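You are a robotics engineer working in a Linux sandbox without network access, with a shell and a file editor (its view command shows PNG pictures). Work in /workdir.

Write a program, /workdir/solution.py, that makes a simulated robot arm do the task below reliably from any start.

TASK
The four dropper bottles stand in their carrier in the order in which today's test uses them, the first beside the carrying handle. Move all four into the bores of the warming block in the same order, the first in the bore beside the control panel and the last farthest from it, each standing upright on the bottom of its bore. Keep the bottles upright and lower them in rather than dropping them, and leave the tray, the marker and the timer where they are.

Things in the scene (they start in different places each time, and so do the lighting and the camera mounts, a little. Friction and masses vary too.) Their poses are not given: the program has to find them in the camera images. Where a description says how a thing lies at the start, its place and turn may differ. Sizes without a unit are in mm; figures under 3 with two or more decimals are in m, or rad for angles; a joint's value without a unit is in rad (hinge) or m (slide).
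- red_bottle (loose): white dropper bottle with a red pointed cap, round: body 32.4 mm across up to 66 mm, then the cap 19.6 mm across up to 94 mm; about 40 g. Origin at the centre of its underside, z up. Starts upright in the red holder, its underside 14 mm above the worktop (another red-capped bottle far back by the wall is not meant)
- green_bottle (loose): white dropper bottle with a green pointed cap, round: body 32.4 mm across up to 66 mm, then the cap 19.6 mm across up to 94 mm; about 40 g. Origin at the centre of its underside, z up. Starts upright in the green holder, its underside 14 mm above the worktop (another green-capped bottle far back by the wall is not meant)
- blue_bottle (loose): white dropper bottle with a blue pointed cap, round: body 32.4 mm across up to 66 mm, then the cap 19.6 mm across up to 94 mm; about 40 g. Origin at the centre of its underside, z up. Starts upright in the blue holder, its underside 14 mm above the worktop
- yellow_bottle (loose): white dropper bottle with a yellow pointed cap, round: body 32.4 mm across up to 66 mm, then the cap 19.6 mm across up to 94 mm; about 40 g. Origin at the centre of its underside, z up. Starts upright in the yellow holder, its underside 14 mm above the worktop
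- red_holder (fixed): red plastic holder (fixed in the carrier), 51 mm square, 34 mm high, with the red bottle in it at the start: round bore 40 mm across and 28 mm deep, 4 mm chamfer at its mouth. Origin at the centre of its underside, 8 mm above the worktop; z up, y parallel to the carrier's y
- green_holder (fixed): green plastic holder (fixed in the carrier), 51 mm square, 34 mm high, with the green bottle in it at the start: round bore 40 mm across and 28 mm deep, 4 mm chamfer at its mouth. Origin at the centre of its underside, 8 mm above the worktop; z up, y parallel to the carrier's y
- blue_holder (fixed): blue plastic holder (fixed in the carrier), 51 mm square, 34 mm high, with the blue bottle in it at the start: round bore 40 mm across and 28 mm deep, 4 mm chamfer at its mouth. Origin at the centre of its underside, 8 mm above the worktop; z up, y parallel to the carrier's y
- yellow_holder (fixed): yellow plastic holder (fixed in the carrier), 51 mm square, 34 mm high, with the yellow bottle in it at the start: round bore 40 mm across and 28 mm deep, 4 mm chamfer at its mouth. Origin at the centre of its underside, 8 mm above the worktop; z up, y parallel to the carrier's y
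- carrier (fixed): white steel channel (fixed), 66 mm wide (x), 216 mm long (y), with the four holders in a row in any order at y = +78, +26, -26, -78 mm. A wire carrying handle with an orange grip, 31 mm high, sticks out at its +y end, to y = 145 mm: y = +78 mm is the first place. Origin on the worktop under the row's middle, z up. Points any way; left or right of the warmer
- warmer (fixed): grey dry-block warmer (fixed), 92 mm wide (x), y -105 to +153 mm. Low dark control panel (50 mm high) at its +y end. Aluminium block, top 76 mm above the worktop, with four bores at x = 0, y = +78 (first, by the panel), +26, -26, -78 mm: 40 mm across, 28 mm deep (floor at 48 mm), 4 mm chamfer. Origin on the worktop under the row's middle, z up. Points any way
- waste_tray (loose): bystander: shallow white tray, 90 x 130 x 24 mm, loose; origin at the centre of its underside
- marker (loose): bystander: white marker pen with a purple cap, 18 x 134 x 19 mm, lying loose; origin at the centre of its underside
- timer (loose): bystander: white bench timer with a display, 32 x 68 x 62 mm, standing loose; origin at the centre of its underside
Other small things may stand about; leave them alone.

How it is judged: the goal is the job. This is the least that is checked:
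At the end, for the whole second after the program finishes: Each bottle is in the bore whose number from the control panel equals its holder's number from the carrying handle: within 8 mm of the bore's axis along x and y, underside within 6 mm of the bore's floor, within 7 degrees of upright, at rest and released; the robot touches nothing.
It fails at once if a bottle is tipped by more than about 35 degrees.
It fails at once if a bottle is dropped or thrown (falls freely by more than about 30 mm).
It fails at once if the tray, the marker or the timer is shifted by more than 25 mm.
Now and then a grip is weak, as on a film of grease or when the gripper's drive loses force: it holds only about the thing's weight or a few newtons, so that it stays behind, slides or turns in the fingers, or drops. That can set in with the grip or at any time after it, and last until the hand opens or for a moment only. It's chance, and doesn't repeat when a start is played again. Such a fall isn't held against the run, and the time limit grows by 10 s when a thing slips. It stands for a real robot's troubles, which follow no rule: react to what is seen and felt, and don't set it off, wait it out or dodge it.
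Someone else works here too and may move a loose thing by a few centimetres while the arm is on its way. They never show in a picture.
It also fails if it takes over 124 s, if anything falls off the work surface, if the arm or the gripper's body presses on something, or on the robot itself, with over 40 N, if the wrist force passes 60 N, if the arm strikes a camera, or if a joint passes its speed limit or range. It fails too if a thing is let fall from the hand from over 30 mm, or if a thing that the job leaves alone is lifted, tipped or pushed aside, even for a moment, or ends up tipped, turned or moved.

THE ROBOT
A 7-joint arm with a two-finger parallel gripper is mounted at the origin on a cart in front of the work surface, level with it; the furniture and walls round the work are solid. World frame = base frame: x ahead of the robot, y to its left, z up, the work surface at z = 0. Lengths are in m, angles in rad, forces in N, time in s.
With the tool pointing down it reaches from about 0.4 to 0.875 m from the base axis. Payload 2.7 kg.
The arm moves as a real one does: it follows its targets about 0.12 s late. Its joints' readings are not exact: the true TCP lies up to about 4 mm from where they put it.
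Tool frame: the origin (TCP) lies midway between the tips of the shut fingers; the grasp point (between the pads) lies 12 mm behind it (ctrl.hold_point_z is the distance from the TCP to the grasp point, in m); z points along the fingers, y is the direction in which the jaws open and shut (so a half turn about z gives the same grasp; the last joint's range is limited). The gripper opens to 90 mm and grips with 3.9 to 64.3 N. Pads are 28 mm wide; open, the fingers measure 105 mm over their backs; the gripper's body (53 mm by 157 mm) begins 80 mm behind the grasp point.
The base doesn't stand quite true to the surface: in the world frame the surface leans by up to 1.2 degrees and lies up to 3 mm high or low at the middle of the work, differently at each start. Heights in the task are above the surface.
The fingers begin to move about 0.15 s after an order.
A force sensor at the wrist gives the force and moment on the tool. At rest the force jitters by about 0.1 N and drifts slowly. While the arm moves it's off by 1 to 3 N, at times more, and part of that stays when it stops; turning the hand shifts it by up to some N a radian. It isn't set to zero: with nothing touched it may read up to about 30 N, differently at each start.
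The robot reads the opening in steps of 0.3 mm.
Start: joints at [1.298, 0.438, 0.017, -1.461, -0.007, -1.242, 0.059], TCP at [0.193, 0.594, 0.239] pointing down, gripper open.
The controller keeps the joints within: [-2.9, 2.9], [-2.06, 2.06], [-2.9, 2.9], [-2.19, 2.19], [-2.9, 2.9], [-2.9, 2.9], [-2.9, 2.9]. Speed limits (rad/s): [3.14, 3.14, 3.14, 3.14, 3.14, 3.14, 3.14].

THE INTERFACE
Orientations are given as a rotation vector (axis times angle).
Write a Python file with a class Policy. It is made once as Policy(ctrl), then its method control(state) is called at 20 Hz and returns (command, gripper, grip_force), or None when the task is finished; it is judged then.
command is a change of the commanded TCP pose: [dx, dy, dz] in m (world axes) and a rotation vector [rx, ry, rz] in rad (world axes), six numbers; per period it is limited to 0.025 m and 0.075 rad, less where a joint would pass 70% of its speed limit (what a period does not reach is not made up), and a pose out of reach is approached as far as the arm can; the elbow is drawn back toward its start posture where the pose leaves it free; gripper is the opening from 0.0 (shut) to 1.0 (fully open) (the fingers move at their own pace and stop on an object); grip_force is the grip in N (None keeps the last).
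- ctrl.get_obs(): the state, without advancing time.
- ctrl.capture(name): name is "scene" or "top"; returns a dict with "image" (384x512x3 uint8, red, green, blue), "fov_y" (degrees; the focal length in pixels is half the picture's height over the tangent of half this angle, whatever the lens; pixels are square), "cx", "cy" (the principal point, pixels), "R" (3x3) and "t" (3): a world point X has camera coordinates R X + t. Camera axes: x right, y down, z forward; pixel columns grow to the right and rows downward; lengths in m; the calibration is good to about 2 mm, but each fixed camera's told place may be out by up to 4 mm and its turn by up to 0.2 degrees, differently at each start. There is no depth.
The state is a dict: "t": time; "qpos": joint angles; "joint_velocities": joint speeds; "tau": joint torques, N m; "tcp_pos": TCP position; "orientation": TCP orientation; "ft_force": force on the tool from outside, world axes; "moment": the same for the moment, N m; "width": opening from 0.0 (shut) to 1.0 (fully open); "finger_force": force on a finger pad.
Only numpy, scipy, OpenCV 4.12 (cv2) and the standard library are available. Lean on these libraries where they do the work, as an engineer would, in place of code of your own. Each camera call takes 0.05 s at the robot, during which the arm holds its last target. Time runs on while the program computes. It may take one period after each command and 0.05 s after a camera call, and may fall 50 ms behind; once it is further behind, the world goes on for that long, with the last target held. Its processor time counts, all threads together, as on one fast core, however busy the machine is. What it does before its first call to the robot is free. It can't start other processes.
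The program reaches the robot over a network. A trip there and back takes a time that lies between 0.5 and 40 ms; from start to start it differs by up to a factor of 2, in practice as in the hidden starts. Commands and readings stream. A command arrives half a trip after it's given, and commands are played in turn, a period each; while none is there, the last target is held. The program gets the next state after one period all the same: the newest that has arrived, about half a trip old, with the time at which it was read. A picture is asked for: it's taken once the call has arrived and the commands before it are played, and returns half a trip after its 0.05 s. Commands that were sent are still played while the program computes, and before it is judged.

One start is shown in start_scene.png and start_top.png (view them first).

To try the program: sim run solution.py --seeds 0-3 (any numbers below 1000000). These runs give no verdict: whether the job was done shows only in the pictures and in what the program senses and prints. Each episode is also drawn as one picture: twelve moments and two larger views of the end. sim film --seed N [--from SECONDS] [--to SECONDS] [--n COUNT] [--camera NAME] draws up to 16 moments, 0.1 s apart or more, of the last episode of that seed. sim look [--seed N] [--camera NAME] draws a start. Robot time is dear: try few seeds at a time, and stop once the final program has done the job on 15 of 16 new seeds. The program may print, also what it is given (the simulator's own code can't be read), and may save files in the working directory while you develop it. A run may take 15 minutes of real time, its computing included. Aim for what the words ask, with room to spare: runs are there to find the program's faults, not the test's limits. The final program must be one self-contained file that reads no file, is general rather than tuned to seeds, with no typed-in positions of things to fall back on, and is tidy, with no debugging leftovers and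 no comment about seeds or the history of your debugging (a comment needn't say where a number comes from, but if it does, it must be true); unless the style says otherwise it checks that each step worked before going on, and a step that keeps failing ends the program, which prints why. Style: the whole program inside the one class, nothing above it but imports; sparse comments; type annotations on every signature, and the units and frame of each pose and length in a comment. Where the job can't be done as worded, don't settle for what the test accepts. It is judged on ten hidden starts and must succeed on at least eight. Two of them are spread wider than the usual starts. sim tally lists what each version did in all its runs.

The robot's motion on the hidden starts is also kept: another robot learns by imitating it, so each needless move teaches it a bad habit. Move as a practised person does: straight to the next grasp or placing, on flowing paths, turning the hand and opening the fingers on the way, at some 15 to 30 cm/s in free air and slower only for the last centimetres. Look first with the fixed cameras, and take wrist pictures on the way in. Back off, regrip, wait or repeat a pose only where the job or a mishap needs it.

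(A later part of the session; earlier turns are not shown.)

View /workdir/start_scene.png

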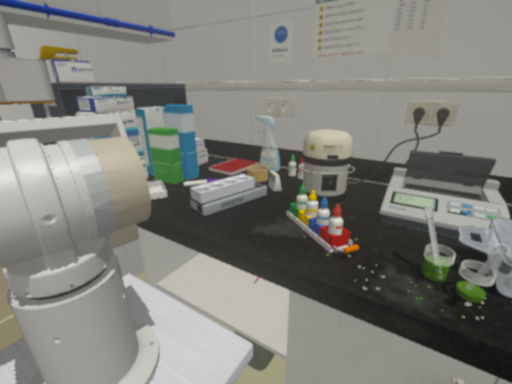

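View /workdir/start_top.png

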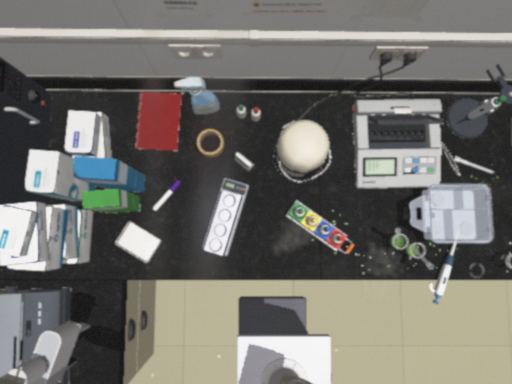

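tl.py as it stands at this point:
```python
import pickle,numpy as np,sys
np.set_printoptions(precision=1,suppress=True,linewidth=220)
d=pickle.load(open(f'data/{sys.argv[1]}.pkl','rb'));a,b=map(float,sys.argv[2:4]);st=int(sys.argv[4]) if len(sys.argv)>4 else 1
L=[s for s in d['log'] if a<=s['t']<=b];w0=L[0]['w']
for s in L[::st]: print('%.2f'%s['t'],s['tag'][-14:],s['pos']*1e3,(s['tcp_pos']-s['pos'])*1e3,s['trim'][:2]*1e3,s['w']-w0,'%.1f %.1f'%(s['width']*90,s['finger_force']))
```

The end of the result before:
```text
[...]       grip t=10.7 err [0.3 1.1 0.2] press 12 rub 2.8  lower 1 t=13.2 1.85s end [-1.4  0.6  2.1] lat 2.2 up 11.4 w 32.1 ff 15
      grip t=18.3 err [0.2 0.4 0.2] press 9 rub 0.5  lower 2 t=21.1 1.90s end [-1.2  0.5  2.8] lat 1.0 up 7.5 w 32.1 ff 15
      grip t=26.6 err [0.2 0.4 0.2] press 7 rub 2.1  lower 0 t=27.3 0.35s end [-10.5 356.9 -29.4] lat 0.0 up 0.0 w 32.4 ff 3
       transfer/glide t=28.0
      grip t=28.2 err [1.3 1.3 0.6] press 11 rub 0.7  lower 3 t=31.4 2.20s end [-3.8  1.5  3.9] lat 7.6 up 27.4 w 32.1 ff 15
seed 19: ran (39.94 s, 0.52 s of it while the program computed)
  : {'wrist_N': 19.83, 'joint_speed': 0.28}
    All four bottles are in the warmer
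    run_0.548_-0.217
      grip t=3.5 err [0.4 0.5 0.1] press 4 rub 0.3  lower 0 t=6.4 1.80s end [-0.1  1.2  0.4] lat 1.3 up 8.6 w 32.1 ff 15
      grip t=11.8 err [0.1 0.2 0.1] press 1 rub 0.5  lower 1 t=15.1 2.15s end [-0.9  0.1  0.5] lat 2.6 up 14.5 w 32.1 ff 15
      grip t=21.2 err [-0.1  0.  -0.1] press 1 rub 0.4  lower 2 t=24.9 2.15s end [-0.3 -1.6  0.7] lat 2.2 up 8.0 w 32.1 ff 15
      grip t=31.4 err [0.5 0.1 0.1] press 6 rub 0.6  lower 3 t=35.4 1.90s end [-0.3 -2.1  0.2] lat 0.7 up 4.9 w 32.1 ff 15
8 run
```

```bash
cd /workdir; python3 - <<'E'
import pickle,numpy as np
d=pickle.load(open('data/run_0.485_-0.177.pkl','rb'));L=d['log'];f0=L[0]['ft_force']
print([(round(s['t'],2),s['tag'],(s['ft_force']-f0).round(0)) for s in L if np.linalg.norm(s['ft_force']-f0)>18],d['holders'],d['bores'])
E
python3 tl.py run_0.485_-0.177 3.0 6 2; python3 tl.py run_0.485_-0.177 8 10.8 2;echo;  python3 tl.py run_0.439_-0.060 20.2 25.3;  python3 tl.py run_0.439_-0.060 36.5 41.9
```

```text
[(19.91, 'transfer/release', array([-10.,  -2.,  16.])), (19.96, 'recover/release', array([-18.,  -7.,  25.])), (20.01, 'recover/glide', array([-23., -11.,  32.])), (20.06, 'recover/glide', array([-28., -13.,  40.])), (20.11, 'recover/glide', array([-29., -12.,  43.])), (20.16, 'recover/glide', array([-26., -10.,  33.])), (28.39, 'transfer/release', array([-4.,  2., 18.])), (28.44, 'transfer/release', array([-4.,  1., 20.]))] [[0.56089291 0.21866833 0.01200336]
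 [0.51391471 0.24096293 0.01172117]
 [0.46693651 0.26325752 0.01143899]
 [0.41995832 0.28555212 0.01115681]] [[ 0.53729469 -0.23449878  0.04946198]
 [ 0.50267201 -0.19570097  0.0490807 ]
 [ 0.46804933 -0.15690316  0.04869943]
 [ 0.43342664 -0.11810536  0.04831815]]
3.02 transfer/reach [560.9 218.7  88.5] [ 2.5  2.6 38.3] [0. 0.] [0. 0. 0.] 58.0 0.0
3.12 transfer/reach [560.9 218.7  72.9] [ 4.3  1.2 37.3] [0. 0.] [-0.3  0.   0.8] 58.0 0.0
3.23 transfer/reach [560.9 218.7  60.3] [ 4.5  1.5 33.5] [0. 0.] [-0.2  0.1  0.5] 58.0 0.0
3.33 transfer/reach [560.9 218.7  52. ] [ 4.4  1.6 26.3] [0. 0.] [-0.2  0.1  1.4] 58.0 0.0
3.42 transfer/reach [560.9 218.7  48.1] [ 2.9  1.1 16. ] [0. 0.] [-0.3  0.1  0.3] 58.0 0.0
3.52 transfer/reach [560.9 218.7  47.1] [1.5 0.6 7.3] [0. 0.] [-0.3  0.1  1.2] 58.0 0.0
3.62 transfer/grip [560.9 218.7  47. ] [0.9 0.7 2.8] [0. 0.] [-0.3  0.1  0.6] 58.0 0.0
3.73 transfer/grip [560.9 218.7  47. ] [0.5 1.7 1.5] [0. 0.] [-0.3  0.2  0.9] 58.0 0.0
3.83 transfer/grip [560.9 218.7  47.4] [0.4 1.9 1. ] [0. 0.] [-0.2  0.2  0.5] 57.1 0.0
3.92 transfer/grip [560.9 218.7  48.2] [0.5 1.  0.2] [0. 0.] [-0.2  0.1  0.7] 47.9 0.0
4.03 transfer/grip [560.9 218.7  48.2] [0.7 0.5 0.3] [0. 0.] [-0.   0.1  0.9] 36.0 0.0
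4.12 transfer/carry [560.9 218.7  49. ] [ 0.7  0.2 -0.4] [0. 0.] [-0.2  0.1  0.5] 32.1 15.0
4.22 transfer/carry [560.9 218.7  53.6] [ 0.7 -0.1 -5. ] [0. 0.] [-0.2  0.1  0.5] 32.1 15.0
4.33 transfer/carry [560.9 218.7  64.7] [  0.1  -0.3 -16. ] [0. 0.] [-0.1  0.2  0.3] 32.1 14.9
4.42 transfer/carry [560.9 218.6  81.2] [ -3.7  -1.6 -30.8] [0. 0.] [-0.3  0.  -0.9] 32.1 14.9
4.53 transfer/carry [560.8 217.2  99.9] [ -4.1  -0.4 -37.6] [0. 0.] [-0.2  0.1  0.5] 32.1 14.9
4.62 transfer/carry [560.6 212.4 118.6] [ -1.7   5.2 -37.4] [0. 0.] [-0.1  0.2  0.1] 32.1 14.9
4.72 transfer/carry [560.1 202.9 136.6] [ -0.7  13.3 -36. ] [0. 0.] [-0.1  0.3  0.5] 32.1 14.9
4.83 transfer/carry [559.4 189.8 150.8] [ -0.2  21.2 -31.3] [0. 0.] [-0.1  0.3  2.2] 32.1 14.9
4.92 transfer/carry [558.6 175.5 158.5] [  0.2  26.  -21.5] [0. 0.] [-0.1  0.2  1.1] 32.1 14.9
5.03 transfer/carry [557.9 161.2 160.8] [  0.5  28.1 -10.2] [0. 0.] [-0.1  0.   1.7] 32.1 14.9
5.12 transfer/carry [557.1 146.8 160.9] [ 1.1 29.9 -2.5] [0. 0.] [-0.1 -0.1  0.4] 32.1 14.9
5.22 transfer/carry [556.3 132.4 160.9] [ 3.4 32.   1.7] [0. 0.] [-0.  -0.1  1.5] 32.1 14.9
5.33 transfer/carry [555.6 118.  160.9] [ 3.2 32.3  2.3] [0. 0.] [-0.  -0.2  1.1] 32.1 14.9
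5.42 transfer/carry [554.8 103.7 160.9] [ 2.1 32.   2.1] [0. 0.] [-0.  -0.3 -0.9] 32.1 14.9
5.53 transfer/carry [554.   89.3 160.9] [ 1.6 31.8  2. ] [0. 0.] [-0.  -0.3  0.8] 32.1 14.9
5.62 transfer/carry [553.3  74.9 160.9] [ 1.9 31.8  2. ] [0. 0.] [-0.1 -0.4 -1.5] 32.1 14.9
5.72 transfer/carry [552.5  60.5 160.9] [ 2.  31.8  2. ] [0. 0.] [ 0.  -0.5  0.1] 32.1 14.9
5.83 transfer/carry [551.8  46.2 160.9] [ 2.1 31.8  2.1] [0. 0.] [-0.2 -0.5  1.7] 32.1 14.9
5.92 transfer/carry [551.   31.8 160.9] [ 2.3 31.8  2.4] [0. 0.] [-0.2 -0.6  1.3] 32.1 14.9
8.03 transfer/carry [ 536.9 -234.2  132. ] [-1.3  3.9 25.7] [0. 0.] [0. 0. 0.] 32.1 14.9
8.12 r/insert/lower [ 536.9 -234.2  123.5] [ 2.3 -0.7 26.1] [0. 0.] [0.4 0.  0.5] 32.1 14.9
8.22 r/insert/lower [ 536.9 -234.2  117.8] [ 2.6  1.3 18.3] [-0.5 -0.1] [ 0.4  0.5 -1. ] 32.1 14.9
8.32 r/insert/lower [ 536.9 -234.2  113.8] [ 1.1  1.8 11.5] [-0.8 -0.4] [ 0.3  0.4 -0.4] 32.1 14.9
8.43 r/insert/lower [ 536.9 -234.2  109.8] [0.  1.1 9. ] [-0.9 -0.7] [0.3 0.3 0.9] 32.1 14.9
8.53 r/insert/lower [ 536.9 -234.2  105.8] [-0.4  0.2  8.7] [-0.8 -0.8] [0.3 0.2 0.5] 32.1 14.9
8.62 r/insert/lower [ 536.9 -234.2  101.8] [-0.5 -0.3  8.8] [-0.7 -0.7] [0.  0.4 2.3] 32.1 14.9
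8.72 r/insert/lower [ 536.9 -234.2   97.8] [-0.4 -0.6  8.9] [-0.6 -0.6] [0.2 0.2 0.7] 32.1 14.9
8.82 r/insert/lower [ 536.9 -234.2   93.8] [-0.5 -0.3  8.3] [-0.5 -0.5] [0.3 0.3 0.7] 32.1 14.9
8.93 r/insert/lower [ 536.9 -234.2   90.3] [-0.5 -0.1  7.6] [-0.4 -0.5] [0.2 0.3 0.6] 32.1 14.9
9.03 r/insert/lower [ 536.9 -234.2   87.9] [-0.5 -0.1  6. ] [-0.4 -0.5] [0.1 0.3 0.9] 32.1 14.9
9.12 r/insert/lower [ 536.9 -234.2   86.6] [-0.5 -0.   4.1] [-0.3 -0.5] [0.  0.3 0.6] 32.1 14.9
9.22 r/insert/lower [ 536.9 -234.2   85.4] [-0.4 -0.   2.9] [-0.2 -0.5] [0.  0.4 1. ] 32.1 14.9
9.32 r/insert/lower [ 536.9 -234.2   84.2] [-0.5 -0.   2. ] [-0.1 -0.5] [0.1 0.4 1. ] 32.1 14.9
9.43 r/insert/lower [ 536.9 -234.2   83. ] [-0.5  0.   1.3] [ 0.  -0.5] [0.1 0.4 1.6] 32.1 14.9
9.53 r/insert/lower [ 536.9 -234.2   81.8] [-0.4 -0.1  0.8] [ 0.1 -0.4] [0.3 0.3 2.2] 32.1 14.9
9.62 r/insert/lower [ 536.9 -234.2   80.6] [-0.4 -0.1  0.3] [ 0.2 -0.4] [0.4 0.3 2.6] 32.1 14.9
9.72 r/insert/lower [ 536.9 -234.2   79.4] [-0.4 -0.1  0.8] [ 0.3 -0.4] [0.1 0.2 2.4] 32.1 14.9
9.82 r/insert/lower [ 536.9 -234.2   78.2] [-0.2 -0.1  1.7] [ 0.3 -0.4] [-0.2  0.1  2.4] 32.1 14.9
9.93 r/insert/lower [ 536.9 -234.2   77. ] [ 0.  -0.1  2.4] [ 0.3 -0.4] [-0.3  0.1  2.3] 32.1 14.9
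10.03 r/insert/lower [ 536.9 -234.2   76.4] [ 0.3 -0.1  2.2] [ 0.3 -0.3] [-0.1  0.   2.7] 32.1 14.9
10.12 r/insert/lower [ 536.9 -234.2   76.4] [ 0.5 -0.   1.3] [ 0.2 -0.3] [-0.   0.   2.3] 32.1 15.3
10.22 r/insert/lower [ 536.9 -234.2   76.1] [ 0.6 -0.   1.4] [ 0.1 -0.3] [-0.3  0.3  3.5] 32.4 14.9
10.32 ansfer/release [ 536.9 -234.2   76.1] [ 0.5 -0.   1.4] [ 0.  -0.3] [-0.1  0.2  3.4] 32.4 14.9
10.43 ansfer/release [ 536.9 -234.2   76.1] [ 0.6 -0.   1.4] [ 0.  -0.3] [-0.1  0.4  4.9] 32.4 15.0
10.53 ansfer/release [ 536.9 -234.2   76.1] [ 0.1 -0.5  1.3] [ 0.  -0.3] [-0.  -0.1  3.4] 36.9 1.0
10.62 recover/glide [ 536.9 -234.2   76.7] [2.3 1.9 0.7] [ 0.  -0.3] [2.6 2.7 5.2] 48.2 2.2
10.72 recover/glide [ 536.9 -234.2   84.1] [ 0.8  1.  -7.2] [ 0.  -0.3] [0.2 0.3 0.8] 56.5 0.0

20.22 transfer/reach [448.5 368.6  59.9] [-0.2  7.  27.1] [-0. -0.] [0. 0. 0.] 58.0 0.0
20.27 transfer/reach [448.5 368.6  56.4] [-0.1  6.7 23.3] [-0. -0.] [-0.   0.1 -0.7] 58.0 0.0
20.32 transfer/reach [448.5 368.6  54. ] [ 0.   5.9 18.8] [-0. -0.] [-0.   0.  -1.8] 58.0 0.0
20.37 transfer/reach [448.5 368.6  52.6] [ 0.1  4.6 14.1] [-0. -0.] [-0.   0.  -1.3] 58.0 0.0
20.42 transfer/reach [448.5 368.6  51.8] [0.2 3.2 9.9] [-0. -0.] [-0.   0.  -1.7] 58.0 0.0
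20.47 transfer/reach [448.5 368.6  51.5] [0.4 2.1 6.5] [-0. -0.] [-0.1 -0.1 -0.9] 58.0 0.0
20.52 transfer/reach [448.5 368.6  51.5] [0.8 1.3 4.1] [-0. -0.] [-0.  -0.  -1.1] 58.0 0.0
20.57 transfer/grip [448.5 368.6  51.5] [1.2 0.7 2.7] [-0. -0.] [ 0.1 -0.  -1.9] 58.0 0.0
20.62 transfer/grip [448.5 368.6  51.5] [1.  0.5 1.9] [-0. -0.] [ 0.   0.1 -1. ] 58.0 0.0
20.67 transfer/grip [448.5 368.6  51.5] [0.7 0.3 1.5] [-0. -0.] [-0.   0.  -1.1] 58.0 0.0
20.72 transfer/grip [448.5 368.6  51.5] [0.4 0.1 1.2] [-0. -0.] [-0.   0.  -0.7] 58.0 0.0
20.77 transfer/grip [448.5 368.6  51.9] [ 0.  -0.1  0.6] [-0. -0.] [-0.   0.  -0.6] 56.5 0.0
20.82 transfer/grip [448.5 368.6  52.3] [-0.3 -0.3  0. ] [-0. -0.] [-0.   0.  -0.8] 52.2 0.0
20.87 transfer/grip [448.5 368.6  52.7] [-0.7 -0.6 -0.6] [-0. -0.] [ 0.   0.  -0.8] 46.7 0.0
20.92 transfer/grip [448.5 368.6  52.7] [-1.  -0.8 -0.7] [-0. -0.] [-0.   0.  -0.9] 40.9 0.0
20.97 transfer/grip [448.5 368.6  52.7] [-1.3 -1.1 -0.7] [-0. -0.] [ 0.  -0.  -0.6] 35.1 0.0
21.02 transfer/carry [448.5 368.6  52.8] [-1.5 -1.2 -0.8] [-0. -0.] [-0.1 -0.  -0.9] 32.1 15.0
21.07 transfer/carry [448.5 368.6  53.5] [-1.4 -1.1 -1.2] [-0. -0.] [-0.1 -0.1 -0.9] 32.1 15.0
21.12 transfer/carry [448.5 368.6  55.1] [-1.  -0.7 -2.4] [-0. -0.] [-0.   0.  -0.8] 32.1 15.0
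21.17 transfer/carry [448.5 368.6  58.1] [-0.5 -0.2 -4.9] [-0. -0.] [ 0.   0.  -0.8] 32.1 15.0
21.22 transfer/carry [448.5 368.6  62.7] [ 0.   0.3 -9. ] [-0. -0.] [-0.   0.  -1.1] 32.1 15.0
21.27 transfer/carry [448.5 368.6  69.1] [  0.1   0.4 -14.7] [-0. -0.] [ 0.   0.  -1.4] 32.1 15.0
21.32 transfer/carry [448.5 368.6  76.8] [ -0.5  -0.1 -21.7] [-0. -0.] [ 0.   0.1 -1.5] 32.1 15.0
21.37 transfer/carry [448.5 368.6  85.5] [ -1.2  -0.7 -28.4] [-0. -0.] [-0.  -0.  -1.7] 32.1 15.0
21.42 transfer/carry [448.5 368.4  94.7] [ -1.6  -0.9 -32.9] [-0. -0.] [-0.  -0.  -2.3] 32.1 15.0
21.47 transfer/carry [448.5 367.7 104.1] [ -1.4  -0.1 -35.1] [-0. -0.] [ 0.  -0.  -2.8] 32.1 15.0
21.52 transfer/carry [448.5 365.8 113.4] [ -0.9   2.2 -35.6] [-0. -0.] [ 0.   0.  -2.3] 32.1 15.0
21.57 transfer/carry [448.4 362.1 122.7] [ -0.4   6.1 -35.5] [-0. -0.] [ 0.   0.1 -1. ] 32.1 15.0
21.62 transfer/carry [448.2 356.3 132.1] [  0.1  11.7 -35.2] [-0. -0.] [ 0.1  0.  -1.7] 32.1 15.0
21.67 transfer/carry [448.  348.1 141.4] [ -0.   19.2 -35. ] [-0. -0.] [ 0.1  0.  -2.2] 32.1 15.0
21.72 transfer/carry [447.7 337.8 150.6] [ -0.6  28.1 -34.7] [-0. -0.] [-0.1  0.4 -1.4] 32.1 15.0
21.77 transfer/carry [447.4 325.7 159.3] [ -0.8  36.2 -34. ] [-0. -0.] [-0.2  0.3 -1. ] 32.1 15.0
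21.82 transfer/carry [447.1 312.4 167.1] [  0.4  43.6 -31.5] [-0. -0.] [-0.2  0.2 -1.7] 32.1 15.0
21.87 transfer/carry [446.7 298.6 173.4] [  2.6  49.7 -27.1] [-0. -0.] [ 0.2  0.4 -0.9] 32.1 15.0
21.92 transfer/carry [446.3 284.6 178.1] [  3.9  53.1 -22. ] [-0. -0.] [ 0.2  0.3 -1.8] 32.1 15.0
21.97 transfer/carry [446.  270.6 181.1] [  4.4  54.5 -16.5] [-0. -0.] [0.1 0.1 1.1] 32.1 15.0
22.02 transfer/carry [445.6 256.6 182.7] [  4.6  55.2 -10.9] [-0. -0.] [ 0.1 -0.1  0.5] 32.1 15.0
22.07 transfer/carry [445.2 242.6 183.3] [ 4.5 55.8 -5.8] [-0. -0.] [ 0.2 -0.2 -0.6] 32.1 15.0
22.12 transfer/carry [444.9 228.6 183.4] [ 4.3 56.6 -1.8] [-0. -0.] [ 0.1 -0.1 -2. ] 32.1 15.0
22.17 transfer/carry [444.5 214.6 183.4] [ 4.3 56.9  0.9] [-0. -0.] [ 0.2 -0.1 -2.5] 32.1 15.0
22.22 transfer/carry [444.1 200.6 183.4] [ 4.  56.5  2.3] [-0. -0.] [ 0.3 -0.2 -1.2] 32.1 15.0
22.27 transfer/carry [443.8 186.6 183.4] [ 3.4 55.7  2.8] [-0. -0.] [ 0.3 -0.2 -1.5] 32.1 15.0
22.32 transfer/carry [443.4 172.6 183.4] [ 2.6 55.   2.9] [-0. -0.] [ 0.2 -0.4 -0.2] 32.1 15.0
22.37 transfer/carry [443.  158.7 183.4] [ 2.7 54.9  2.8] [-0. -0.] [ 0.4 -0.3 -0.3] 32.1 15.0
22.42 transfer/carry [442.7 144.7 183.4] [ 2.8 54.8  2.8] [-0. -0.] [ 0.4 -0.3 -0.5] 32.1 15.0
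22.47 transfer/carry [442.3 130.7 183.4] [ 2.9 54.8  2.8] [-0. -0.] [ 0.4 -0.4 -1.8] 32.1 15.0
22.52 transfer/carry [441.9 116.7 183.4] [ 3.  54.7  2.8] [-0. -0.] [ 0.5 -0.3 -0.2] 32.1 15.0
22.57 transfer/carry [441.6 102.7 183.4] [ 3.1 54.6  2.8] [-0. -0.] [ 0.5 -0.3  0.5] 32.1 15.0
22.62 transfer/carry [441.2  88.7 183.4] [ 3.3 54.6  2.8] [-0. -0.] [ 0.6 -0.3 -0.2] 32.1 15.0
22.67 transfer/carry [440.8  74.7 183.4] [ 3.4 54.5  2.8] [-0. -0.] [ 0.7 -0.3 -3. ] 32.1 15.0
22.72 transfer/carry [440.5  60.7 183.4] [ 3.5 54.5  2.8] [-0. -0.] [ 0.7 -0.3 -1.6] 32.1 15.0
22.77 transfer/carry [440.1  46.7 183.4] [ 3.6 54.4  2.9] [-0. -0.] [ 0.7 -0.3 -1.2] 32.1 15.0
22.82 transfer/carry [439.7  32.7 183.1] [ 3.8 54.3  3.2] [-0. -0.] [ 0.8 -0.3 -1.8] 32.1 15.0
22.87 transfer/carry [439.4  18.9 182.5] [ 3.9 54.1  3.9] [-0. -0.] [ 0.9 -0.3  0.3] 32.1 15.0
22.92 transfer/carry [439.    5.6 181.1] [ 4.  53.3  5.2] [-0. -0.] [ 0.9 -0.3 -0.6] 32.1 15.0
22.97 transfer/carry [438.7  -6.5 178.9] [ 4.1 51.3  7.2] [-0. -0.] [ 0.9 -0.3 -1.6] 32.1 15.0
23.02 transfer/carry [438.4 -16.8 175.6] [ 4.2 47.7 10. ] [-0. -0.] [ 0.9 -0.3 -2.3] 32.1 15.0
23.07 transfer/carry [438.2 -25.  171.3] [ 4.3 42.4 13.6] [-0. -0.] [ 0.9 -0.3 -3.2] 32.1 15.0
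23.12 transfer/carry [438.1 -30.8 165.9] [ 4.5 35.5 18.2] [-0. -0.] [ 1.  -0.4 -0.8] 32.1 15.0
23.17 transfer/carry [438.  -34.5 159.7] [ 4.7 27.8 23.1] [-0. -0.] [ 1.  -0.5  0.2] 32.1 15.0
23.22 transfer/carry [437.9 -36.4 152.8] [ 4.8 20.2 27.1] [-0. -0.] [ 1.  -0.6 -1.8] 32.1 15.0
23.27 transfer/carry [437.9 -37.1 145.8] [ 4.9 13.6 29.8] [-0. -0.] [ 1.1 -0.6  0.1] 32.1 15.0
23.32 transfer/carry [437.9 -37.3 138.9] [ 4.9  8.7 31.1] [-0. -0.] [ 1.1 -0.6 -1.4] 32.1 15.0
23.37 r/insert/lower [437.9 -37.3 133.8] [ 4.8  5.6 29.7] [-0. -0.] [ 1.1 -0.4 -2.6] 32.1 15.0
23.42 r/insert/lower [437.9 -37.3 129.1] [ 4.7  4.  27.5] [-0. -0.] [ 1.1 -0.4 -1.9] 32.1 15.0
23.47 r/insert/lower [437.9 -37.3 125.1] [ 4.6  3.4 24.8] [-0. -0.] [ 1.1 -0.3 -2.9] 32.1 15.0
23.52 r/insert/lower [437.9 -37.3 121.7] [ 4.4  3.3 21.9] [-0. -0.] [ 1.1 -0.2 -0.3] 32.1 15.0
23.57 r/insert/lower [437.9 -37.3 119. ] [ 4.1  3.1 18.7] [-0.4 -0.3] [ 1.1 -0.2 -1.1] 32.1 15.0
23.62 r/insert/lower [437.9 -37.3 117. ] [ 3.3  3.  15.2] [-0.7 -0.6] [ 1.1 -0.2 -1.3] 32.1 15.0
23.67 r/insert/lower [437.9 -37.3 115. ] [ 2.5  2.6 12.5] [-1.  -0.9] [ 1.1 -0.2 -2.3] 32.1 15.0
23.72 r/insert/lower [437.9 -37.3 113. ] [ 1.6  2.  10.7] [-1.2 -1.1] [ 1.1 -0.2 -1.1] 32.1 15.0
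23.77 r/insert/lower [437.9 -37.3 111. ] [0.8 1.3 9.6] [-1.2 -1.2] [ 1.1 -0.2 -1.4] 32.1 15.0
23.82 r/insert/lower [437.9 -37.3 109. ] [0.3 0.6 9.1] [-1.3 -1.3] [ 1.1 -0.2 -0.8] 32.1 15.0
23.87 r/insert/lower [437.9 -37.3 107. ] [-0.1  0.   8.8] [-1.3 -1.3] [ 1.1 -0.2 -1.7] 32.1 15.0
23.92 r/insert/lower [437.9 -37.3 105. ] [-0.3 -0.4  8.7] [-1.2 -1.2] [ 1.1 -0.2 -1.2] 32.1 15.0
23.97 r/insert/lower [437.9 -37.3 103. ] [-0.5 -0.7  8.5] [-1.2 -1.2] [ 1.  -0.2 -1.1] 32.1 15.0
24.02 r/insert/lower [437.9 -37.3 109. ] [-0.7 -0.7  1. ] [-1.1 -1.1] [-2.   2.4 20.3] 32.1 15.0
24.07 r/insert/lower [437.9 -37.3 108.1] [ 0.5 -0.6  1. ] [-1.2 -1. ] [-1.3  3.4 21.5] 32.1 15.0
24.12 r/insert/lower [437.9 -37.3 107.7] [ 1.4 -0.6  1. ] [-1.3 -1. ] [ 1.8  3.4 17.6] 32.1 15.0
24.17 r/insert/lower [438.  -37.1 107.7] [ 1.4 -0.9  1. ] [-1.3 -1. ] [ 3.3  4.7 18.9] 32.1 15.0
24.22 r/insert/lower [438.  -37.  107.7] [ 1.2 -1.2  1. ] [-1.3 -1. ] [ 2.6  4.6 18.3] 32.1 15.0
24.27 r/insert/lower [438.1 -36.6 107.7] [ 1.  -1.7  1. ] [-1.3 -1. ] [ 3.2  5.5 19.2] 32.1 15.0
24.32 r/insert/lower [438.3 -36.1 107.7] [ 0.8 -2.2  1. ] [-1.3 -1. ] [ 3.7  5.9 19.8] 32.1 15.0
24.37 r/insert/lower [438.6 -35.6 107.7] [ 0.5 -2.7  1. ] [-1.3 -1. ] [ 4.   5.4 17.9] 32.1 15.0
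24.42 r/insert/lower [438.8 -35.2 107.7] [ 0.2 -3.   1. ] [-1.3 -1. ] [ 4.2  4.6 16.3] 32.1 15.0
24.47 r/insert/lower [439.1 -34.9 107.7] [-0.1 -3.1  1. ] [-1.3 -1. ] [ 4.4  3.6 14.3] 32.1 15.0
24.52 r/insert/lower [439.1 -34.9 107.7] [-0.2 -3.1  1. ] [-1.3 -1. ] [ 2.8  2.4 14. ] 32.1 15.0
24.57 r/insert/lower [439.1 -34.9 107.7] [-0.3 -3.   1. ] [-1.3 -1. ] [ 2.9  2.  12.7] 32.1 15.0
24.62 r/insert/lower [439.1 -34.9 107.8] [-0.3 -3.   1. ] [-1.3 -1. ] [ 3.1  1.7 11. ] 32.1 15.0
24.67 r/insert/lower [439.1 -34.9 107.8] [-0.4 -3.   1. ] [-1.3 -1. ] [ 3.5  1.7 10.3] 32.1 15.0
24.72 r/insert/lower [439.1 -34.9 107.8] [-0.4 -3.   1. ] [-1.3 -1. ] [ 3.4  1.9 10.1] 32.1 15.0
24.77 r/insert/lower [439.1 -34.9 107.8] [-0.5 -3.1  1. ] [-1.3 -1. ] [ 3.3  2.  10.1] 32.1 15.0
24.82 r/insert/lower [439.2 -34.8 107.8] [-0.6 -3.2  1. ] [-1.3 -1. ] [3.5 2.1 9.6] 32.1 15.0
24.87 r/insert/lower [439.3 -34.7 107.8] [-0.8 -3.3  1. ] [-1.3 -1. ] [3.3 2.1 9.3] 32.1 15.0
24.92 r/insert/lower [439.3 -34.7 107.8] [-0.9 -3.3  1. ] [-1.3 -1. ] [3.2 1.6 8.7] 32.1 15.0
24.97 r/insert/lower [439.4 -34.7 107.8] [-0.9 -3.2  1. ] [-1.3 -1. ] [3.1 1.5 8.3] 32.1 15.0
25.02 r/insert/lower [439.4 -34.7 107.8] [-1.  -3.2  1. ] [-1.3 -1. ] [3.1 1.4 7.9] 32.1 15.0
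25.07 r/insert/lower [439.4 -34.7 107.9] [-1.1 -3.2  1. ] [-1.3 -1. ] [3.  1.3 7.7] 32.1 15.0
25.12 r/insert/lower [439.4 -34.7 107.9] [-1.1 -3.2  1. ] [-1.3 -1. ] [3.1 1.3 7.3] 32.1 15.0
25.17 r/insert/lower [439.4 -34.7 107.8] [-1.2 -3.2  1. ] [-1.3 -1. ] [ 2.7  1.8 10.2] 32.1 15.0
25.22 r/insert/lower [439.4 -34.7 107.7] [-1.2 -3.1  1. ] [-1.3 -1. ] [ 2.8  1.8 11.2] 32.1 15.0
25.27 el_walls/glide [439.4 -34.7 108.8] [-1.3 -3.1 -0.1] [-1.3 -1. ] [ 3.   1.8 11.8] 32.1 15.0
36.52 transfer/reach [396.7 365.   52.6] [-0.1  3.2 15.4] [-0. -0.] [0. 0. 0.] 58.0 0.0
36.57 transfer/reach [396.7 365.   51.8] [-0.4  2.7 11. ] [-0. -0.] [ 0.  -0.   0.3] 58.0 0.0
36.62 transfer/reach [396.7 365.   51.5] [-0.5  2.1  7.3] [-0. -0.] [-0.  -0.   1.1] 58.0 0.0
36.67 transfer/reach [396.7 365.   51.5] [-0.4  1.6  4.7] [-0. -0.] [-0.  -0.   0.9] 58.0 0.0
36.72 transfer/grip [396.7 365.   51.5] [-0.3  1.3  3. ] [-0. -0.] [ 0.  -0.   0.3] 58.0 0.0
36.77 transfer/grip [396.7 365.   51.5] [-0.2  1.1  2.1] [-0. -0.] [ 0.  -0.   1.3] 58.0 0.0
36.82 transfer/grip [396.7 365.   51.5] [-0.1  1.   1.7] [-0. -0.] [ 0.  -0.   1.1] 58.0 0.0
36.87 transfer/grip [396.7 365.   51.5] [0.  1.  1.6] [-0. -0.] [-0.  -0.   1.3] 58.0 0.0
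36.92 transfer/grip [396.7 365.   51.9] [0.  1.  1.1] [-0. -0.] [ 0.1 -0.   1. ] 56.5 0.0
36.97 transfer/grip [396.7 365.   52.3] [-0.   0.9  0.5] [-0. -0.] [ 0.  -0.   1.3] 52.2 0.0
37.02 transfer/grip [396.7 365.   52.7] [-0.2  0.9  0. ] [-0. -0.] [ 0.  -0.1  0.8] 46.7 0.0
37.07 transfer/grip [396.7 365.   52.7] [-0.2  0.9 -0.1] [-0. -0.] [ 0.1 -0.2  1.5] 40.9 0.0
37.12 transfer/grip [396.7 365.   52.7] [-0.2  0.5 -0.1] [-0. -0.] [-0.1 -9.4 10.6] 35.1 5.1
37.17 transfer/carry [396.7 365.   52.8] [ 0.6 -0.9 -0.2] [-0. -0.] [-1.4 -5.7 13.1] 32.1 15.0
37.22 transfer/carry [396.7 365.   53.5] [ 0.7 -1.  -0.8] [-0. -0.] [-3.  -3.1 12.8] 32.1 15.0
37.27 transfer/carry [396.7 365.   55.2] [ 0.8 -1.  -2.5] [-0. -0.] [-2.7 -3.8 13.7] 32.1 15.0
37.32 transfer/carry [396.7 365.   58.3] [ 0.7 -0.9 -5.9] [-0. -0.] [-0.1 -2.7  2.2] 32.4 11.2
37.37 transfer/lower [396.7 365.   56.8] [ 0.6 -0.6 -4.4] [-0.1  0.1] [ 0.5 -1.7  2.1] 32.7 2.6
37.42 transfer/lower [396.7 365.   55.6] [ 0.1 -0.5 -3.2] [-0.1  0.1] [ 0.4 -1.2  1. ] 32.7 2.0
37.47 transfer/lower [396.7 365.   54.6] [-0.9 -0.8 -1.7] [0.  0.2] [ 0.2 -1.2  0.8] 32.7 1.9
37.52 transfer/lower [396.7 365.   54. ] [-1.2 -0.7 -0.7] [0.1 0.3] [ 0.1 -1.4  1. ] 32.7 1.9
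37.57 transfer/lower [396.7 365.   53.4] [-1.1 -0.7 -0. ] [0.2 0.3] [ 0.1 -1.6  1.3] 32.7 1.9
37.62 transfer/lower [396.7 365.   53.4] [-1.1 -0.6 -0.1] [0.3 0.4] [ 0.1 -1.6  1.4] 32.7 1.9
37.67 transfer/lower [396.7 365.   53.4] [-1.  -0.6 -0.1] [0.4 0.4] [ 0.1 -1.6  1.4] 32.7 1.9
37.72 transfer/lower [396.7 365.   53.4] [-0.9 -0.6 -0.1] [0.5 0.5] [ 0.1 -1.7  1. ] 32.7 1.9
37.77 ansfer/release [396.7 365.   53.4] [-0.9 -0.6 -0.1] [0.6 0.6] [ 0.1 -1.6  1.2] 32.7 1.9
37.82 ansfer/release [396.7 365.   53.4] [-0.8 -0.6 -0.2] [0.6 0.6] [ 0.1 -1.6  1.3] 32.7 1.9
37.87 ansfer/release [396.7 365.   53.4] [-0.8 -0.6 -0.2] [0.6 0.6] [ 0.1 -1.6  1.4] 32.7 1.9
37.92 ansfer/release [396.7 365.   53.4] [-0.7 -0.6 -0.2] [0.6 0.6] [ 0.1 -1.6  1.2] 32.7 1.9
37.97 ansfer/release [396.7 365.   53.4] [-0.6 -0.3 -0.2] [0.6 0.6] [ 0.  -0.1  1.2] 33.9 0.0
38.02 transfer/glide [396.7 365.   53.2] [-0.5  0.2 -0.1] [0.6 0.6] [0.  0.  1.2] 38.5 0.0
38.07 transfer/glide [396.7 365.   52.7] [-0.6  0.6  0.5] [0.6 0.6] [0.  0.1 1.2] 43.7 0.0
38.12 transfer/glide [396.7 365.   52.1] [-0.5  0.7  1.4] [0.6 0.6] [-0.   0.   0.9] 49.8 0.0
38.17 transfer/glide [396.7 365.   51.6] [-0.1  0.7  2. ] [0.6 0.6] [ 0.1 -0.   0.7] 54.7 0.0
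38.22 transfer/glide [396.7 365.   51.5] [0.2 0.8 2.2] [0.6 0.6] [ 0.1 -0.   0.7] 56.8 0.0
38.27 transfer/grip [396.7 365.   51.5] [0.5 1.1 2.1] [0.6 0.6] [ 0.1 -0.   0.5] 57.7 0.0
38.32 transfer/grip [396.7 365.   51.5] [0.8 1.3 2.1] [0.6 0.6] [ 0.  -0.1  0.8] 57.7 0.0
38.37 transfer/grip [396.7 365.   51.5] [1.  1.4 2.1] [0.6 0.6] [ 0.1 -0.   0.8] 58.0 0.0
38.42 transfer/grip [396.7 365.   51.5] [1.1 1.5 2.1] [0.6 0.6] [ 0.1 -0.   0.5] 58.0 0.0
38.47 transfer/grip [396.7 365.   51.9] [1.2 1.5 1.7] [0.6 0.6] [ 0.  -0.   0.8] 56.5 0.0
38.52 transfer/grip [396.7 365.   52.3] [1.3 1.5 1.3] [0.6 0.6] [ 0.1 -0.   1. ] 52.2 0.0
38.57 transfer/grip [396.7 365.   52.7] [1.3 1.5 0.8] [0.6 0.6] [ 0. -0.  1.] 46.7 0.0
38.62 transfer/grip [396.7 365.   52.7] [1.3 1.5 0.8] [0.6 0.6] [ 0.  -0.   1.1] 40.9 0.0
38.67 transfer/grip [396.7 365.   52.7] [1.6 0.7 0.9] [0.6 0.6] [ -0.1 -10.1   9.4] 35.1 5.1
38.72 transfer/carry [396.7 365.   52.8] [ 2.5 -0.5  0.9] [0.6 0.5] [-1.  -8.5 11. ] 32.1 15.0
38.77 transfer/carry [396.7 365.   53.5] [ 2.6 -0.6  0.2] [0.5 0.5] [-2.1 -5.6  9.3] 32.1 15.0
38.82 transfer/carry [396.7 365.   55.2] [ 2.6 -0.6 -1.4] [0.5 0.4] [-2.3 -5.3  9.2] 32.1 15.0
38.87 transfer/carry [396.7 365.   58.3] [ 2.7 -0.6 -4.6] [0.4 0.4] [-2.3 -5.1  9. ] 32.1 15.0
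38.92 transfer/carry [396.7 365.   63.2] [ 2.7 -0.6 -9.4] [0.4 0.3] [-0.9 -4.5  0.7] 32.1 15.0
38.97 transfer/carry [396.7 365.   69.8] [  2.7  -0.7 -15.4] [0.3 0.3] [ 0.5 -3.1 -0.3] 32.1 15.0
39.02 transfer/carry [396.7 365.   77.9] [  1.9  -0.9 -21.8] [0.3 0.3] [ 0.2 -0.1  0.1] 32.1 15.0
39.07 transfer/carry [396.7 365.   87. ] [  0.4  -1.2 -27.5] [0.3 0.2] [-0.1 -0.1 -0.9] 32.1 15.0
39.12 transfer/carry [396.7 364.9  96.7] [ -0.3  -1.2 -31.5] [0.2 0.2] [ 1.1 -1.1 -0.9] 32.1 15.0
39.17 transfer/carry [396.8 364.2 106.4] [ -0.4  -0.1 -33.7] [0.2 0.2] [ 2.4 -2.1 -0.1] 32.1 15.0
39.22 transfer/carry [397.  362.3 116.2] [ -0.5   2.3 -34.6] [0.2 0.2] [0.  0.1 0.5] 32.1 15.0
39.27 transfer/carry [397.3 358.7 125.8] [ -0.8   6.4 -34.8] [0.2 0.2] [ 0.1 -0.1  1.2] 32.1 15.0
39.32 transfer/carry [398. 353. 135.] [ -1.5  12.3 -34.1] [0.2 0.1] [ 0.2 -0.1 -0. ] 32.1 15.0
39.37 transfer/carry [398.8 344.9 143.1] [ -2.8  20.1 -32.4] [0.1 0.1] [ 0.2  0.  -1.1] 32.1 15.0
39.42 transfer/carry [399.9 334.8 149.7] [ -4.9  29.5 -29.4] [0.1 0.1] [-0.1  0.4 -0.4] 32.1 15.0
39.47 transfer/carry [401.2 322.9 154.6] [ -6.7  38.5 -25. ] [0.1 0.1] [-0.1  0.5  0.3] 32.1 15.0
39.52 transfer/carry [402.6 309.8 157.7] [ -7.3  45.6 -19.4] [0.1 0.1] [-0.3  0.2  0. ] 32.1 15.0
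39.57 transfer/carry [404.1 296.2 159.4] [ -5.9  51.7 -12.3] [0.1 0.1] [-0.1  0.4  0.3] 32.1 15.0
39.62 transfer/carry [405.5 282.5 160. ] [-3.8 55.7 -5.7] [0.1 0.1] [0.2 0.5 0.4] 32.1 15.0
39.67 transfer/carry [407.  268.7 160.2] [-3.  57.2 -1. ] [0.1 0.1] [0.1 0.3 0.4] 32.1 15.0
39.72 transfer/carry [408.5 255.  160.2] [-2.8 57.3  1.8] [0.1 0.1] [0.1 0.2 1. ] 32.1 15.0
39.77 transfer/carry [410.  241.2 160.2] [-2.9 56.9  3.1] [0.1 0.1] [0.  0.2 0.9] 32.1 15.0
39.82 transfer/carry [411.4 227.4 160.2] [-3.5 56.1  3.6] [0.1 0.1] [0.1 0.2 1.6] 32.1 15.0
39.87 transfer/carry [412.9 213.7 160.2] [-4.3 55.3  3.7] [0.1 0. ] [-0.   0.2  0.5] 32.1 15.0
39.92 transfer/carry [414.4 199.9 160.2] [-4.5 55.   3.6] [0. 0.] [-0.   0.3  0.2] 32.1 15.0
39.97 transfer/carry [415.9 186.1 160.2] [-4.4 54.9  3.5] [0. 0.] [0.  0.3 2.8] 32.1 15.0
40.02 transfer/carry [417.4 172.4 160.2] [-4.2 54.8  3.4] [0. 0.] [0.1 0.5 0.4] 32.1 15.0
40.07 transfer/carry [418.8 158.6 160.2] [-4.1 54.1  3. ] [0. 0.] [0.1 0.5 0.6] 32.1 15.0
40.12 transfer/carry [420.3 144.9 160.2] [-4.1 52.8  2.6] [0. 0.] [0.2 0.4 1.5] 32.1 15.0
40.17 transfer/carry [421.8 131.1 160.2] [-4.2 51.6  2.2] [0. 0.] [0.1 0.4 1.2] 32.1 15.0
40.22 transfer/carry [423.3 117.3 160.2] [-4.3 50.6  1.9] [0. 0.] [0.1 0.4 1.5] 32.1 15.0
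40.27 transfer/carry [424.8 103.6 160.2] [-4.3 50.2  1.8] [0. 0.] [0.2 0.5 1.7] 32.1 15.0
40.32 transfer/carry [426.2  89.8 160.2] [-4.3 50.2  1.8] [0. 0.] [0.2 0.6 2.9] 32.1 15.0
40.37 transfer/carry [427.7  76.2 160.2] [-4.3 50.   1.8] [0. 0.] [0.2 0.6 0.2] 32.1 15.0
40.42 transfer/carry [429.1  63.2 160.1] [-4.2 49.3  1.9] [0. 0.] [0.3 0.6 1.5] 32.1 15.0
40.47 transfer/carry [430.4  51.3 159.9] [-4.  47.5  2.1] [0. 0.] [0.4 0.6 0.5] 32.1 15.0
40.52 transfer/carry [431.5  41.1 159.1] [-3.6 44.   3.1] [0. 0.] [ 0.3  0.6 -1.3] 32.1 15.0
40.57 transfer/carry [432.3  33.1 157.7] [-2.9 38.8  5. ] [0. 0.] [0.3 0.6 2.5] 32.1 15.0
40.62 transfer/carry [432.9  27.3 155.3] [-2.1 32.1  8. ] [0. 0.] [0.4 0.6 1.5] 32.1 15.0
40.67 transfer/carry [433.3  23.7 151.8] [-1.4 24.6 11.7] [0. 0.] [0.4 0.5 3.7] 32.1 15.0
40.72 transfer/carry [433.5  21.9 147.2] [-0.4 17.2 15.8] [0. 0.] [0.3 0.4 1.5] 32.1 15.0
40.77 transfer/carry [433.6  21.1 141.7] [ 0.8 10.9 19.6] [0. 0.] [0.5 0.4 0.4] 32.1 15.0
40.82 transfer/carry [433.6  21.  135.7] [ 1.5  6.1 22.3] [0. 0.] [0.5 0.5 0.6] 32.1 15.0
40.87 r/insert/lower [433.6  21.  130.6] [ 1.7  3.  22.8] [0. 0.] [0.4 0.8 1. ] 32.1 15.0
40.92 r/insert/lower [433.6  21.  125.8] [ 1.4  0.5 22. ] [0. 0.] [0.5 0.7 1.4] 32.1 15.0
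40.97 r/insert/lower [433.6  21.  121.6] [ 0.9 -1.6 20.1] [0. 0.] [0.5 0.8 0.4] 32.1 15.0
41.02 r/insert/lower [433.6  21.  118.2] [ 0.3 -3.  17.6] [0. 0.] [0.5 0.6 0.1] 32.1 15.0
41.07 r/insert/lower [433.6  21.  115.4] [-0.1 -2.9 14.9] [0.  0.3] [0.4 0.7 0.3] 32.1 15.0
41.12 r/insert/lower [433.6  21.  113.3] [-0.2 -2.2 12. ] [0.  0.5] [ 0.4  0.8 -0. ] 32.1 15.0
41.17 r/insert/lower [433.6  21.  111.3] [-0.3 -1.4  9.8] [0.1 0.7] [ 0.4  0.8 -0.1] 32.1 15.0
41.22 r/insert/lower [433.6  21.  109.3] [-0.3 -0.7  8.5] [0.1 0.7] [ 0.5  0.8 -0.2] 32.1 15.0
41.27 r/insert/lower [433.6  21.  107.3] [-0.2 -0.1  7.9] [0.1 0.8] [0.4 0.8 0.5] 32.1 15.0
41.32 r/insert/lower [433.6  21.  105.3] [0.  0.3 7.8] [0.1 0.7] [0.4 0.8 1.1] 32.1 15.0
41.37 r/insert/lower [433.6  21.  111.1] [ 1.  -0.2  1. ] [0.  0.7] [-0.9 -1.1 16.7] 32.1 15.0
41.42 r/insert/lower [433.6  21.  110.2] [ 2.1 -0.9  1. ] [-0.2  0.8] [-0.9 -2.1 18.4] 32.1 15.0
41.47 r/insert/lower [433.6  21.  109.6] [ 2.5 -1.3  1. ] [-0.4  0.9] [-0.1 -1.2 15.8] 32.1 15.0
41.52 r/insert/lower [433.6  21.  109.6] [ 2.5 -1.3  1. ] [-0.7  1.1] [ 0.1 -1.  15.8] 32.1 15.0
41.57 r/insert/lower [433.6  21.  109.6] [ 2.5 -1.3  1. ] [-1.   1.2] [ 0.1 -1.  16.4] 32.1 15.0
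41.62 r/insert/lower [433.6  21.  109.6] [ 2.5 -1.3  1. ] [-1.2  1.3] [ 0.  -1.  16.2] 32.1 15.0
41.67 r/insert/lower [433.6  21.  109.6] [ 2.5 -1.3  1. ] [-1.5  1.5] [-0.  -1.1 16.6] 32.1 15.0
41.72 r/insert/lower [433.6  21.  109.6] [ 2.5 -1.3  1. ] [-1.7  1.6] [-0.1 -1.  16.4] 32.1 15.0
41.77 r/insert/lower [433.6  21.  109.6] [ 2.5 -1.3  1. ] [-1.9  1.7] [ 1.1 -1.  18.3] 32.1 15.0
41.82 el_walls/glide [433.6  21.  110.7] [ 2.4 -1.3 -0.1] [-2.2  1.8] [ 1.2 -1.9 21. ] 32.1 15.0
41.87 el_walls/glide [433.6  21.  111.2] [ 2.4 -1.1 -0.7] [-2.2  1.8] [ 0.9 -3.1 23.3] 32.1 15.0
```

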